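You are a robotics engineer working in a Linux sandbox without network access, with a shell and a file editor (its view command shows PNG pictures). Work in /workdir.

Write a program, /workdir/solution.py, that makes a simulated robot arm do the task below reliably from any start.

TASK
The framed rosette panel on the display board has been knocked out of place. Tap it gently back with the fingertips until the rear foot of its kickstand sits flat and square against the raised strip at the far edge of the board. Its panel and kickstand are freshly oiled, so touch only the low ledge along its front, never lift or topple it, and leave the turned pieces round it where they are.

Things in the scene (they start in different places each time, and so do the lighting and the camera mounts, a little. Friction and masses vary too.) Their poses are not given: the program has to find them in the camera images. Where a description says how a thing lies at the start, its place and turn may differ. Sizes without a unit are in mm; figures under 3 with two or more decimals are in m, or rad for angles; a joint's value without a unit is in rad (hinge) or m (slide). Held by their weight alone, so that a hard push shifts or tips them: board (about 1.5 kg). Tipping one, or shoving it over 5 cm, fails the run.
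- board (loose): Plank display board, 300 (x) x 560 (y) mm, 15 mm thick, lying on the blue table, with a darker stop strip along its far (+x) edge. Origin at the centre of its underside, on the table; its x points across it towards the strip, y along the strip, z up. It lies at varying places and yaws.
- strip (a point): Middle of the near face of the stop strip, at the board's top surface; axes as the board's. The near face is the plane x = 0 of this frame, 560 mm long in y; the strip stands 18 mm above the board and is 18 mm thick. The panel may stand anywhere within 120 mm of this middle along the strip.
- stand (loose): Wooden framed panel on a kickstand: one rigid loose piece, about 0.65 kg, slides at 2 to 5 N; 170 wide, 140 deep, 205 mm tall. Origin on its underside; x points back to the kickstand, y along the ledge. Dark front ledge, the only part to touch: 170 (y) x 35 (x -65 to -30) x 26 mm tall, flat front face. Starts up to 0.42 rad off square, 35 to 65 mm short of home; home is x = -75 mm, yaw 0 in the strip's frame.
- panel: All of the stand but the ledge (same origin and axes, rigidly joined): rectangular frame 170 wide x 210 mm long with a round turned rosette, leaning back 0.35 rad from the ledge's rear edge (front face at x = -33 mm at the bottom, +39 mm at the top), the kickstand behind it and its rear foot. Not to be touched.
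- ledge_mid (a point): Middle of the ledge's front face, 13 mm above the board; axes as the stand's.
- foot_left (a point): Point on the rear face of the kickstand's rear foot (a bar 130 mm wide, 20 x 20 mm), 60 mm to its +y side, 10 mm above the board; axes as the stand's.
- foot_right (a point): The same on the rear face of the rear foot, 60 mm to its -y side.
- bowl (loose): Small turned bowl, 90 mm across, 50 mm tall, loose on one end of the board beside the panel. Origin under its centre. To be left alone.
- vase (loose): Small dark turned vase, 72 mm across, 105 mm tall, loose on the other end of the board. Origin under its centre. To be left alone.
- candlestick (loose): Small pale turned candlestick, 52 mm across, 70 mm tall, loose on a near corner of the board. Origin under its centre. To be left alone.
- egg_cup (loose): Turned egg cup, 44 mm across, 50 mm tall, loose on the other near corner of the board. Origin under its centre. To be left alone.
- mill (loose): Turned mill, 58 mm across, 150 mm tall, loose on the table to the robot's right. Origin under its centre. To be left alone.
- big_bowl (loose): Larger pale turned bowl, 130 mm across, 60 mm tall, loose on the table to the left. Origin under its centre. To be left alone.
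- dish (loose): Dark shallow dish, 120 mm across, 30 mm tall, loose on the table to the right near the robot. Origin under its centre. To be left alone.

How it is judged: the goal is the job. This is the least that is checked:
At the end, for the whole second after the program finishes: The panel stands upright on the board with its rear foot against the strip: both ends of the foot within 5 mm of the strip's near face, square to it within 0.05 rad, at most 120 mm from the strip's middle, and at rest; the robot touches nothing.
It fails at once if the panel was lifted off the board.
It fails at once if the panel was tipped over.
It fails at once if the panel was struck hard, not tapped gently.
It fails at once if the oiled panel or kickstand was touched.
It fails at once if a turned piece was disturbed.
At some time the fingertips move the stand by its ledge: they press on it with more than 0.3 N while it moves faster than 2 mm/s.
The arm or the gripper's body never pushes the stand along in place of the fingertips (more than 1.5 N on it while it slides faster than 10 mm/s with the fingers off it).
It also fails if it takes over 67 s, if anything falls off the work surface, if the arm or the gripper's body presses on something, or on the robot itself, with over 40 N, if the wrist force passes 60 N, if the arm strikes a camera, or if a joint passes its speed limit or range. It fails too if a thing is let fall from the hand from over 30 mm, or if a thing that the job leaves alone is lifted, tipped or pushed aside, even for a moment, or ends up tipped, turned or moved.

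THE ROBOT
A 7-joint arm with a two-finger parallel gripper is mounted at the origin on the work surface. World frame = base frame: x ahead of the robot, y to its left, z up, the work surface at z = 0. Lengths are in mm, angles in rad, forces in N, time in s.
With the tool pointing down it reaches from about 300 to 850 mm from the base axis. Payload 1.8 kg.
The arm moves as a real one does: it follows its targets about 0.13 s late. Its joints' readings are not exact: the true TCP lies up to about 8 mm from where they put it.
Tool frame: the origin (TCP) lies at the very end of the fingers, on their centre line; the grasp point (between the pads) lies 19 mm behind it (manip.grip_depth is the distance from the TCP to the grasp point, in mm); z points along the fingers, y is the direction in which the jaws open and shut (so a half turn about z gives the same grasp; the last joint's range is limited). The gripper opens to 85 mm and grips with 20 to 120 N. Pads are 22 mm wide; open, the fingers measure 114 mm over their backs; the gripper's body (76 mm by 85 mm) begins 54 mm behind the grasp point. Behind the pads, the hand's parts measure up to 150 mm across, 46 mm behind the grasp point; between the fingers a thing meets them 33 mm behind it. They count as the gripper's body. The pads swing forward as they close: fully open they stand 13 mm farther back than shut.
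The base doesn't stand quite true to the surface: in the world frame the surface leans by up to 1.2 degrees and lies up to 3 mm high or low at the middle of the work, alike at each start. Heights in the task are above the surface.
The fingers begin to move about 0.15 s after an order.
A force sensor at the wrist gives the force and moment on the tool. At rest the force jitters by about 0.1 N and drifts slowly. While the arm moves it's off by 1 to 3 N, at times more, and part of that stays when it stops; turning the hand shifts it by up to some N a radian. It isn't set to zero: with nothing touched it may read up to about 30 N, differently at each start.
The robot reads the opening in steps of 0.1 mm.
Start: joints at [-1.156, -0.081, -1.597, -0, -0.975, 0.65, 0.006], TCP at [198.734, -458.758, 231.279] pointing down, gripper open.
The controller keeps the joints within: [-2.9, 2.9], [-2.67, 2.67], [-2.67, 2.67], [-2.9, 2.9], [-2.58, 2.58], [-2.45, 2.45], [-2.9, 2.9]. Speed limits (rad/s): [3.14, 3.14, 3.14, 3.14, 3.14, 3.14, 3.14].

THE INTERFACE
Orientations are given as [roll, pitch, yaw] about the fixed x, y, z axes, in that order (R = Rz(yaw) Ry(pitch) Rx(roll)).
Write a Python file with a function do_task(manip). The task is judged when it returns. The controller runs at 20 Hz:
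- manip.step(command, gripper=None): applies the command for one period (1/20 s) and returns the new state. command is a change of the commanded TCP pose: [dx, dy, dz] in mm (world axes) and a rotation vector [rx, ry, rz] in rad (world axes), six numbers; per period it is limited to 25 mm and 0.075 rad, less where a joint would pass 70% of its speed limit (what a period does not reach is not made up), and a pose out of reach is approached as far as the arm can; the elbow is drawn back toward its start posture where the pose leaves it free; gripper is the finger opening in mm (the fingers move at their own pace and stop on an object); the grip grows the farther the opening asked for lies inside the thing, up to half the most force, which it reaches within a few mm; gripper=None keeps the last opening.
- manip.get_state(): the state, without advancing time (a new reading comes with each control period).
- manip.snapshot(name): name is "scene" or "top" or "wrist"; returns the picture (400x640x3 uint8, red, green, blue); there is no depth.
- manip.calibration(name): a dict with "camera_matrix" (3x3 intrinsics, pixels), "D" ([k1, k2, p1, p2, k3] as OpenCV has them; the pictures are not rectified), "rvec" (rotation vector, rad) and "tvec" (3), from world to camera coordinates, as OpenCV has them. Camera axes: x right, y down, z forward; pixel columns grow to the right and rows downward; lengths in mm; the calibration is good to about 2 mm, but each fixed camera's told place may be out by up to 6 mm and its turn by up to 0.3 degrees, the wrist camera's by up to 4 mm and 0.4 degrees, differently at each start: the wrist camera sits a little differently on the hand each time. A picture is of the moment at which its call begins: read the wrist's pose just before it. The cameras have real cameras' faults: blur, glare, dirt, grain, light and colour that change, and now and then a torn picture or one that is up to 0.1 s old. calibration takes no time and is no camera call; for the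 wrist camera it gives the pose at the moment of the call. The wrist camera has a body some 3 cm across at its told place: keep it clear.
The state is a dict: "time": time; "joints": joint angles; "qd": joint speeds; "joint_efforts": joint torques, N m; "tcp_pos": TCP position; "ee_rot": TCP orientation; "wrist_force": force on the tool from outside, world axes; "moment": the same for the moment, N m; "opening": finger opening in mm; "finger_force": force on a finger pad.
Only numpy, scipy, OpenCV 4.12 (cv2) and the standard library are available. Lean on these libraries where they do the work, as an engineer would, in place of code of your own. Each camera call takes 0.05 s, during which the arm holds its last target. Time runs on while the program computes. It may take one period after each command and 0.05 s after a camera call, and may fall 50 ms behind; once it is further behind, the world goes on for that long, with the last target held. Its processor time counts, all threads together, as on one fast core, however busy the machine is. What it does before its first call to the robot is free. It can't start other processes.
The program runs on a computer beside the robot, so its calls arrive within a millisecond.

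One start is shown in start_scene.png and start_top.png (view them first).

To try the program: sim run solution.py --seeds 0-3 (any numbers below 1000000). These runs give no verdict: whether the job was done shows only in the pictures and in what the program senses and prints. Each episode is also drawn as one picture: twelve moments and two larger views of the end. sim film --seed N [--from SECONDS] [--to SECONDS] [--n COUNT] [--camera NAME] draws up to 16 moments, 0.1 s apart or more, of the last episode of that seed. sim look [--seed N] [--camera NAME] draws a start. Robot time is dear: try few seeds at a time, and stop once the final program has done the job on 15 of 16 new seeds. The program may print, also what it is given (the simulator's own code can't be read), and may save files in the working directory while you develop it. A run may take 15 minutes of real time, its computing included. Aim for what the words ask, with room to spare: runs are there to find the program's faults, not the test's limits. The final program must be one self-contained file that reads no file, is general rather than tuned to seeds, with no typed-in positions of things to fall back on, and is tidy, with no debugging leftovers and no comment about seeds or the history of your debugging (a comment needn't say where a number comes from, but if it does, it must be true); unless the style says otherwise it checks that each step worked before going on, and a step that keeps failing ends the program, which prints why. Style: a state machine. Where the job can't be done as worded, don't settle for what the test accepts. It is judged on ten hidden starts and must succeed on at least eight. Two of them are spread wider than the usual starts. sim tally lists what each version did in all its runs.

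View /workdir/start_scene.png

View /workdir/start_top.png

```bash
cd /workdir; ls -la; sim --help; sim run --help; sim look --help; sim film --help; nproc; python3 -c "import cv2,scipy;print(cv2.__version__,scipy.__version__)"
```

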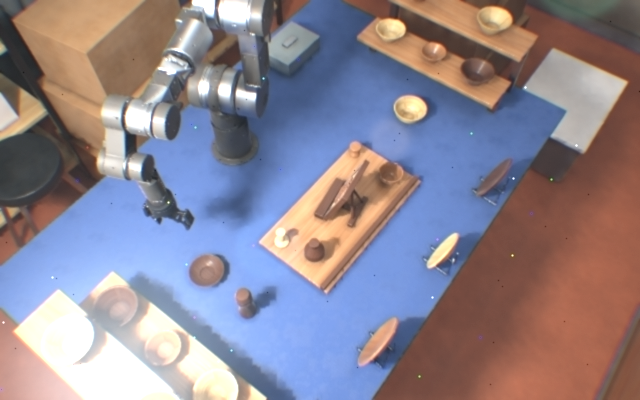

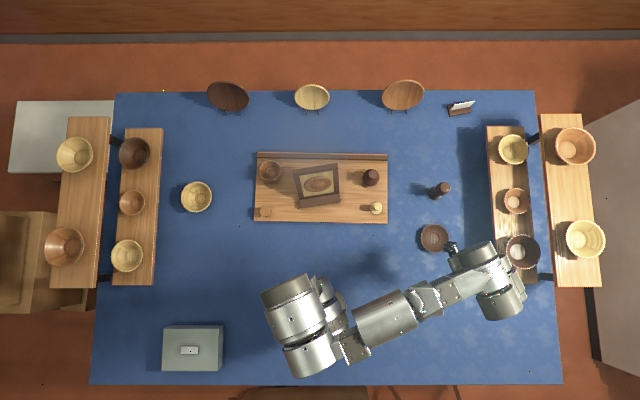

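```text
total 640
drwxr-xr-x  3 agent agent   4096 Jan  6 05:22 .
drwxr-xr-x 23 root  root    4096 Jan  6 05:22 ..
drwxr-xr-x  2 agent agent   4096 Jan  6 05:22 pics
-rw-r--r--  1 agent agent 309322 Jan  1  1970 start_scene.png
-rw-r--r--  1 agent agent 330172 Jan  1  1970 start_top.png
usage: sim [-h] {run,look,film,tally} ...

positional arguments:
  {run,look,film,tally}

options:
  -h, --help            show this help message and exit
usage: sim run [-h] [--seeds SEEDS] [--film] program

positional arguments:
  program

options:
  -h, --help     show this help message and exit
  --seeds SEEDS
  --film
usage: sim look [-h] [--seed SEED] [--camera CAMERA]

options:
  -h, --help       show this help message and exit
  --seed SEED
  --camera CAMERA
usage: sim film [-h] [--seed SEED] [--from START] [--to STOP] [--n N]
                [--camera CAMERA]

options:
  -h, --help       show this help message and exit
  --seed SEED
  --from START
  --to STOP
  --n N
  --camera CAMERA
4
4.12.0 1.16.1
```

```bash
cd /workdir; for s in 1 2 3 4 5 6; do sim look --seed $s --camera top; done; sim look --seed 1 --camera wrist; ls pics
cat > probe.py <<'E'
import numpy as np, cv2, pickle
def do_task(m):
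    np.set_printoptions(precision=3,suppress=True)
    print(m.get_state(), [a for a in dir(m) if a[0]!='_'])
    for n in ("scene","top","wrist"):
        print(n,m.calibration(n))
E
sim run probe.py --seeds 0
```

```text
picture: /workdir/pics/look_1.png
picture: /workdir/pics/look_2.png
picture: /workdir/pics/look_3.png
picture: /workdir/pics/look_4.png
picture: /workdir/pics/look_5.png
picture: /workdir/pics/look_6.png
picture: /workdir/pics/look_7.png
look_1.png
look_2.png
look_3.png
look_4.png
look_5.png
look_6.png
look_7.png
seed 0: ran (1.3 s)
  peaks (forces smoothed over 0.04 s; joint_speed as a share of its limit): {'wrist_N': 0.83, 'joint_speed': 0.01}
  printed:
    {'time': 0.0, 'joints': array([-1.156, -0.076, -1.609,  0.001, -0.977,  0.65 ,  0.006]), 'qd': array([-0.005,  0.019, -0.035,  0.004, -0.01 ,  0.013,  0.   ]), 'joint_efforts': array([  0.212, -33.419,  36.96 ,  -1.618,   2.163,   0.024,   0.004]), 'tcp_pos': array([ 196.637, -452.791,  222.183]), 'ee_rot': array([-3.14 ,  0.019, -1.162]), 'wrist_force': array([  5.165,   9.935, -16.641]), 'moment': array([ 0.294, -0.022,  0.076]), 'finger_force': 0.0, 'opening': 85.455} ['IKError', 'calibration', 'get_state', 'grip_depth', 'snapshot', 'step']
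    scene {'camera_matrix': array([[534.53,   0.  , 319.5 ],
           [  0.  , 534.53, 199.5 ],
           [  0.  ,   0.  ,   1.  ]]), 'D': array([0., 0., 0., 0., 0.]), 'rvec': array([ 2.471,  0.796, -0.241]), 'tvec': array([-348.362, -189.385, 2077.607])}
    top {'camera_matrix': array([[360.094,   0.   , 323.378],
           [  0.   , 359.639, 199.739],
           [  0.   ,   0.   ,   1.   ]]), 'D': array([-0.056,  0.064,  0.001,  0.001, -0.021]), 'rvec': array([ 2.134, -2.151,  0.148]), 'tvec': array([ -16.078,  449.192, 1467.137])}
    wrist {'camera_matrix': array([[360.333,   0.   , 320.333],
           [  0.   , 360.167, 199.833],
           [  0.   ,   0.   ,   1.   ]]), 'D': array([-0.028,  0.018,  0.   ,  0.   ,  0.   ]), 'rvec': array([-0.618,  2.973,  0.489]), 'tvec': array([-13.928, 426.786, 528.457])}
1 run
```

```bash
cd /workdir; python3 -c "
import cv2,numpy as np
ims=[cv2.resize(cv2.imread(f'pics/look_{i}.png')[110:270,200:460],None,fx=3,fy=3,interpolation=cv2.INTER_CUBIC) for i in range(1,7)]
cv2.imwrite('m.png',np.vstack([np.hstack(ims[i:i+2]) for i in (0,2,4)]))
from scipy.spatial.transform import Rotation as R
for r,t in (([ 2.471,  0.796, -0.241],[-348.362, -189.385, 2077.607]),([ 2.134, -2.151,  0.148],[ -16.078,  449.192, 1467.137]),([-0.618,  2.973,  0.489],[-13.928, 426.786, 528.457])):
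  M=R.from_rotvec(r).as_matrix();c=-M.T@t;print(c,M.T)
T=R.from_euler('xyz',[-3.14 ,  0.019, -1.162]).as_matrix()
print(T.T@(c-[ 196.637, -452.791,  222.183]),T.T@M.T)
"
```

View /workdir/m.png

View /workdir/pics/look_7.png

```text
[1037.1611487  -819.96271389 1650.94866885] [[ 0.81067271  0.49129416 -0.31849615]
 [ 0.58545149 -0.68715294  0.4301946 ]
 [-0.00750347 -0.53521107 -0.84468504]]
[ 231.77588669  -29.90598664 1516.54492252] [[-0.00735246 -0.98942311  0.14487185]
 [-0.99994102  0.00843271  0.00684396]
 [-0.00799324 -0.14481298 -0.98942676]]
[ 215.73523932 -531.61708038  363.93497522] [[-9.17168912e-01 -3.77553243e-01 -1.27494062e-01]
 [-3.98498638e-01  8.68840291e-01  2.93794801e-01]
 [-1.51201767e-04  3.20265668e-01 -9.47327757e-01]]
[  77.21490468   13.58107068 -143.26663669] [[ 1.08566505e-03 -9.53240854e-01 -3.02209688e-01]
 [ 9.99998342e-01  5.93052629e-04  1.72178881e-03]
 [-1.46205319e-03 -3.02211056e-01  9.53239917e-01]]
```

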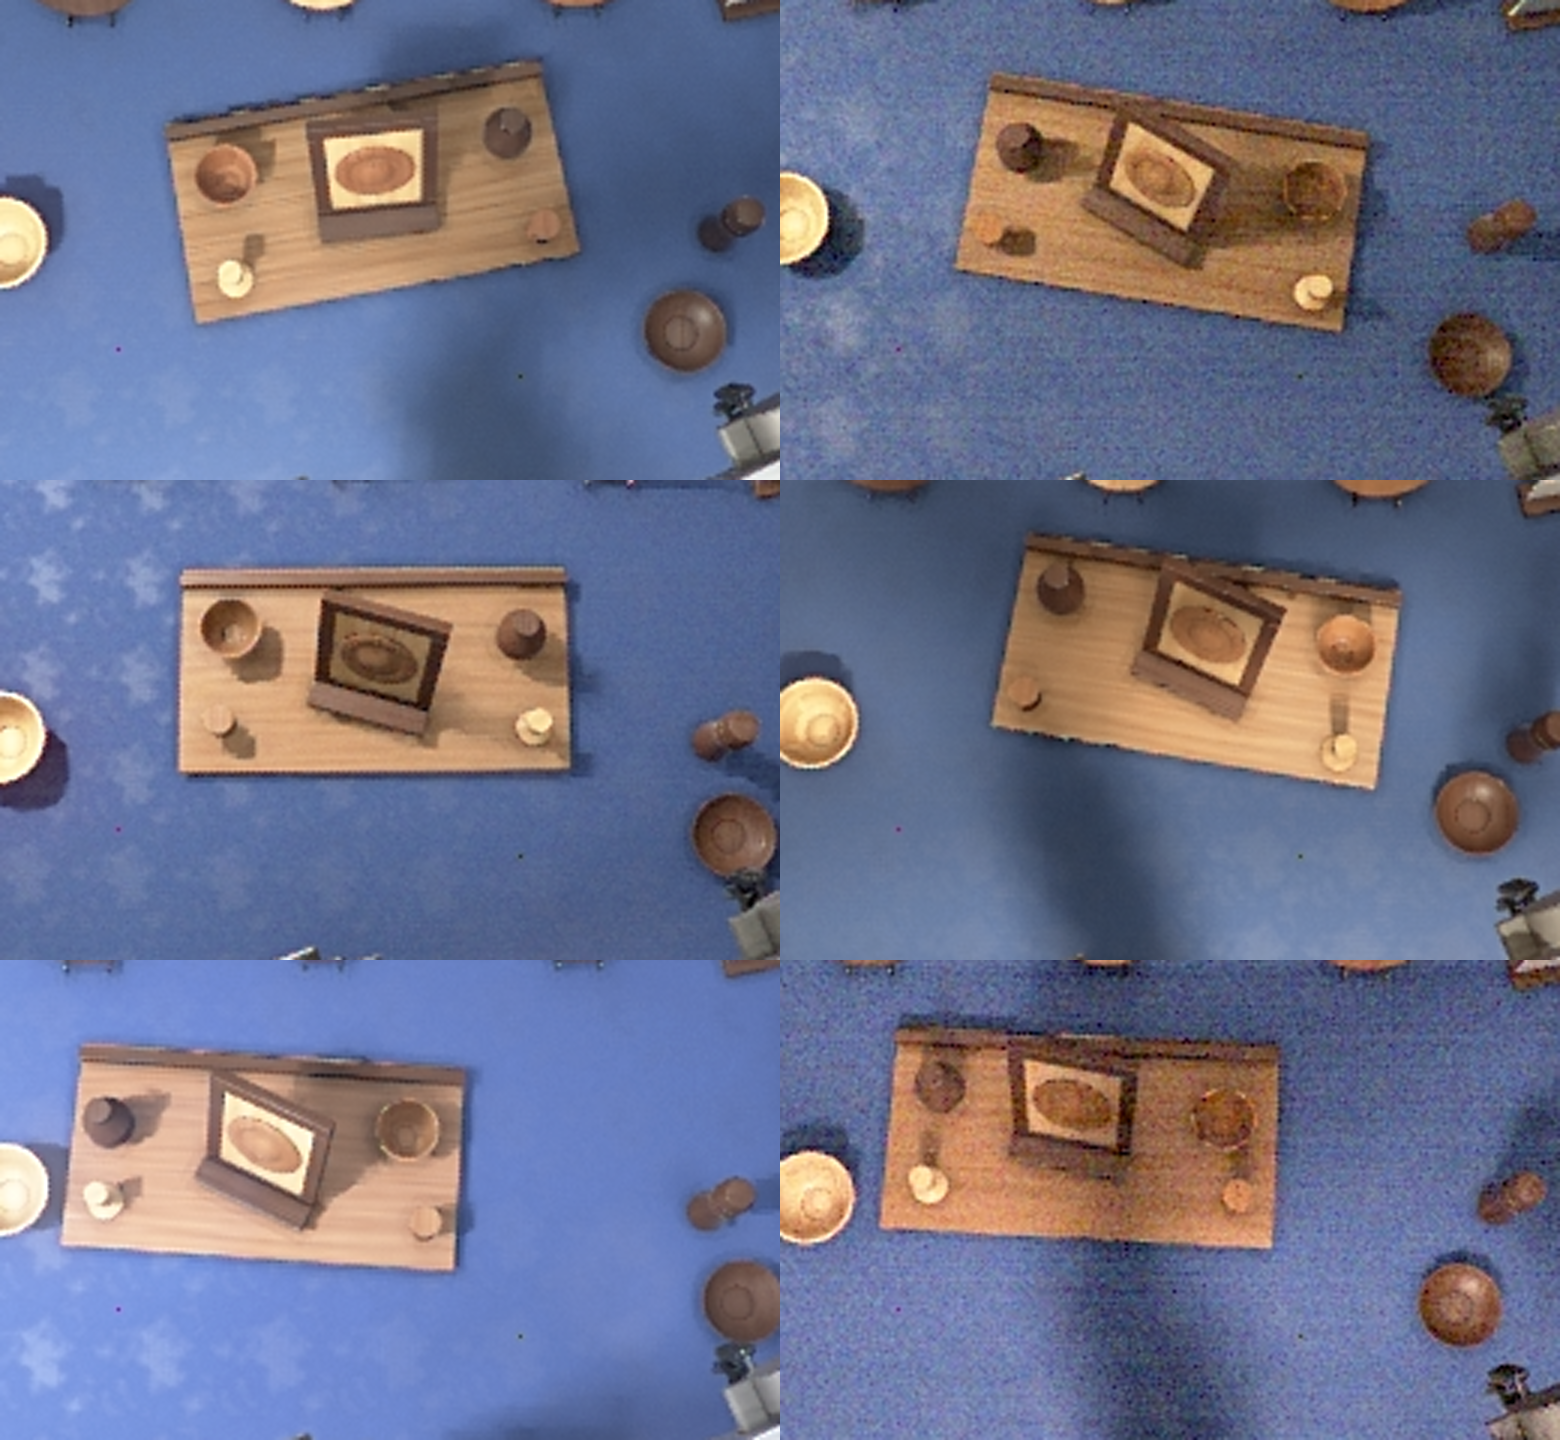

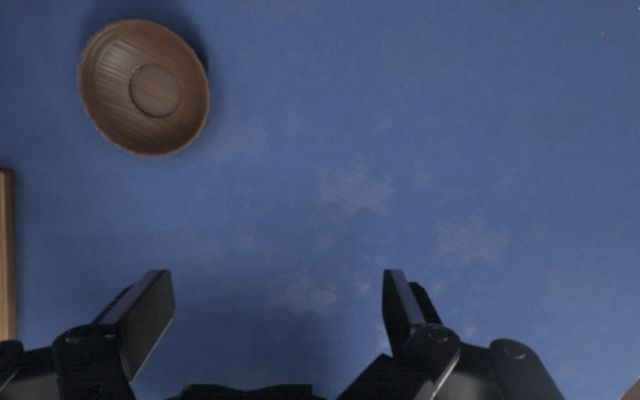

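```bash
cd /workdir; mkdir -p data; cat > probe.py <<'E'
import numpy as np, cv2, pickle, time
from scipy.spatial.transform import Rotation as Rot
np.set_printoptions(precision=3,suppress=True,linewidth=150)
def pose(m):
    s=m.get_state(); return np.array(s['tcp_pos']),Rot.from_euler('xyz',s['ee_rot'])
def tool(yaw,tilt): return Rot.from_euler('z',yaw)*Rot.from_euler('y',-tilt)*Rot.from_euler('x',np.pi)
def move(m,p,R,v=250,w=0.7,g=None):
    p0,R0=pose(m); d=np.r_[p-p0,(R*R0.inv()).as_rotvec()]
    n=int(max(np.linalg.norm(d[:3])/v,np.linalg.norm(d[3:])/w,0.3)*20*1.57)+1
    s=(1-np.cos(np.linspace(0,np.pi,n+1)))/2
    for k in np.diff(s): m.step(d*k,g)
    for i in range(8): st=m.step(np.zeros(6))
    p1,R1=pose(m); print(round(st['time'],2),'err',p1-p,(R*R1.inv()).as_rotvec(),st['joints'],st['wrist_force'])
def back(c,uv,z):
    n=cv2.undistortPoints(np.float64(uv).reshape(-1,1,2),c['camera_matrix'],c['D']).reshape(-1,2)
    M=cv2.Rodrigues(np.float64(c['rvec']))[0]; o=-M.T@c['tvec']; r=np.c_[n,np.ones(len(n))]@M
    return o+r*((z-o[2])/r[:,2:])
def do_task(m):
    D=[]
    def shot(tag,n,k=1):
        for i in range(k):
            s=m.get_state();c=m.calibration(n);D.append((tag,n,s,c,m.snapshot(n)))
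    shot('start','top',3);shot('start','scene',2);shot('start','wrist',2)
    im=cv2.GaussianBlur(D[0][4],(0,0),1).astype(int);c=D[0][3]
    mask=(im[...,0]>im[...,2]).astype(np.uint8)
    mask=cv2.morphologyEx(mask,cv2.MORPH_OPEN,np.ones((5,5)))
    best=None
    for ct in cv2.findContours(mask,cv2.RETR_LIST,cv2.CHAIN_APPROX_NONE)[0]:
        (x,y),(a,b),ang=cv2.minAreaRect(back(c,ct,15)[:,:2].astype(np.float32))
        if a>b: a,b,ang=b,a,ang+90
        e=abs(a-300)+abs(b-560)
        if best is None or e<best[0]: best=(e,x,y,np.radians((ang+90)%180-90))
    print(best); _,x,y,yaw=best
    B=lambda a,b,z: np.array([x,y,0])+Rot.from_euler('z',yaw).apply([a,b,z])
    p,R=pose(m); move(m,p+[30,20,90],R)
    move(m,B(-70,0,300),tool(yaw,0.35)); shot('A','wrist',3); shot('A','top'); shot('A','scene')
    move(m,B(-130,0,190),tool(yaw,0.45)); shot('B','wrist',3)
    move(m,B(-140,0,90),tool(yaw,0.45)); shot('C','wrist',3); shot('C','top'); shot('C','scene')
    move(m,B(-140,0,45),tool(yaw,0.45)); shot('D','wrist',3)
    move(m,B(-130,0,300),tool(yaw,0.35))
    move(m,B(110,0,290),tool(yaw,0.1)); shot('E','wrist',2)
    pickle.dump((best,D),open(f'data/p_{int(x)}_{int(y)}.pkl','wb'))
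E
sim run probe.py --seeds 1-3; ls data pics
```

```text
seed 1: ran (14.25 s)
  peaks (forces smoothed over 0.04 s; joint_speed as a share of its limit): {'wrist_N': 1.85, 'joint_speed': 0.3}
  printed:
    (1.503204345703125, 564.3546142578125, -6.0042724609375, np.float64(0.15747537841747544))
    1.4 err [ 1.689 -5.226  7.81 ] [0.015 0.006 0.   ] [-1.084 -0.102 -1.44   0.001 -1.024  0.782  0.078] [ 1.603 -9.26  -4.295]
    4.95 err [ 0.167 -0.583  0.938] [-0.     0.002  0.   ] [-0.111 -0.466 -1.818  0.092 -1.007  0.443 -0.263] [ 1.452 -7.344 -3.764]
    6.4 err [ 1.133 -0.039  1.185] [ 0.002  0.002 -0.001] [-0.218 -0.763 -2.236  0.168 -1.05   0.198 -0.396] [ 1.201 -6.886 -3.461]
    7.6 err [-0.13   0.04  -0.209] [-0.     0.001  0.   ] [-0.24  -0.731 -2.424  0.197 -0.978  0.06  -0.462] [ 1.545 -7.183 -3.422]
    8.75 err [ 0.452 -0.183  0.714] [0.    0.001 0.   ] [-0.243 -0.657 -2.478  0.216 -0.911  0.002 -0.498] [ 1.707 -7.244 -3.482]
    10.9 err [-1.447  0.438 -0.469] [-0.001 -0.004 -0.   ] [-0.166 -0.633 -1.913  0.11  -1.12   0.412 -0.309] [ 1.879 -7.125 -3.767]
    12.85 err [ 0.925 -0.017 -1.606] [ 0.    -0.001 -0.   ] [ 0.012  0.302 -1.113  0.014 -0.812  0.817 -0.144] [ 2.283 -6.915 -3.975]
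seed 2: ran (14.2 s)
  peaks (forces smoothed over 0.04 s; joint_speed as a share of its limit): {'wrist_N': 1.85, 'joint_speed': 0.3}
  printed:
    (14.899932861328125, 556.8464965820312, -36.863250732421875, np.float64(-0.15349315363947996))
    1.4 err [ 1.688 -5.227  7.81 ] [0.015 0.006 0.   ] [-1.084 -0.102 -1.44   0.001 -1.024  0.782  0.078] [ -0.14   -3.748 -14.805]
    4.9 err [-0.043 -0.687  0.675] [0.001 0.001 0.   ] [-0.001 -0.494 -1.842 -0.053 -1.012  0.434  0.15 ] [ -0.399  -3.09  -14.364]
    6.35 err [1.37  0.311 1.531] [-0.     0.003 -0.001] [ 0.069 -0.81  -2.267 -0.101 -1.065  0.178  0.233] [ -0.36   -2.621 -14.14 ]
    7.55 err [-0.239 -0.079 -0.594] [ 0.  0. -0.] [ 0.081 -0.786 -2.462 -0.118 -0.998  0.032  0.273] [ -0.289  -3.102 -13.802]
    8.7 err [0.62  0.071 1.069] [-0.     0.002 -0.   ] [ 0.084 -0.715 -2.518 -0.131 -0.933 -0.031  0.295] [ -0.234  -3.079 -13.988]
    10.85 err [-1.481 -0.18  -0.12 ] [ 0.    -0.004  0.   ] [ 0.035 -0.664 -1.934 -0.065 -1.136  0.395  0.18 ] [ -0.434  -3.175 -14.27 ]
    12.8 err [ 1.079 -0.134 -1.561] [-0.    -0.001  0.   ] [-0.071  0.286 -1.131 -0.008 -0.819  0.806  0.082] [ -0.254  -2.481 -13.913]
seed 3: ran (14.3 s)
  peaks (forces smoothed over 0.04 s; joint_speed as a share of its limit): {'wrist_N': 1.85, 'joint_speed': 0.3}
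  printed:
    (4.921630859375, 550.4334106445312, 4.90985107421875, np.float64(0.021737709099662515))
    1.4 err [ 1.688 -5.225  7.808] [0.015 0.006 0.   ] [-1.084 -0.102 -1.44   0.001 -1.024  0.782  0.078] [ 4.76  -0.197 -0.209]
    5.0 err [ 0.079 -0.687  0.865] [0.    0.002 0.   ] [ 0.008 -0.52  -1.855  0.004 -1.026  0.429 -0.013] [ 3.691  0.128 -0.289]
    6.45 err [1.3   0.392 1.583] [ 0.001  0.003 -0.002] [ 0.006 -0.849 -2.28   0.007 -1.087  0.17  -0.018] [ 4.138 -0.07   0.138]
    7.65 err [-0.279 -0.034 -0.941] [-0.001 -0.     0.001] [ 0.002 -0.833 -2.478  0.01  -1.027  0.02  -0.022] [ 4.22  -0.093  0.271]
    8.8 err [ 0.562 -0.14   1.129] [-0.     0.002  0.001] [ 0.002 -0.763 -2.534  0.011 -0.965 -0.046 -0.023] [4.025 0.147 0.058]
    10.95 err [-1.901  0.31  -0.094] [-0.    -0.005 -0.001] [ 0.007 -0.691 -1.943  0.006 -1.158  0.386 -0.015] [ 4.017  0.212 -0.322]
    12.9 err [ 1.377 -0.087 -1.489] [ 0.001 -0.    -0.   ] [ 0.016  0.265 -1.153  0.    -0.831  0.793 -0.006] [ 4.59   0.427 -0.144]
seed 1 drawn, picture: /workdir/pics/film_4_1.png
seed 2 drawn, picture: /workdir/pics/film_4_2.png
seed 3 drawn, picture: /workdir/pics/film_4_3.png
3 run
data:
p_550_4.pkl
p_556_-36.pkl
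p_564_-6.pkl

pics:
film_4_1.png
film_4_2.png
film_4_3.png
look_1.png
look_2.png
look_3.png
look_4.png
look_5.png
look_6.png
look_7.png
```

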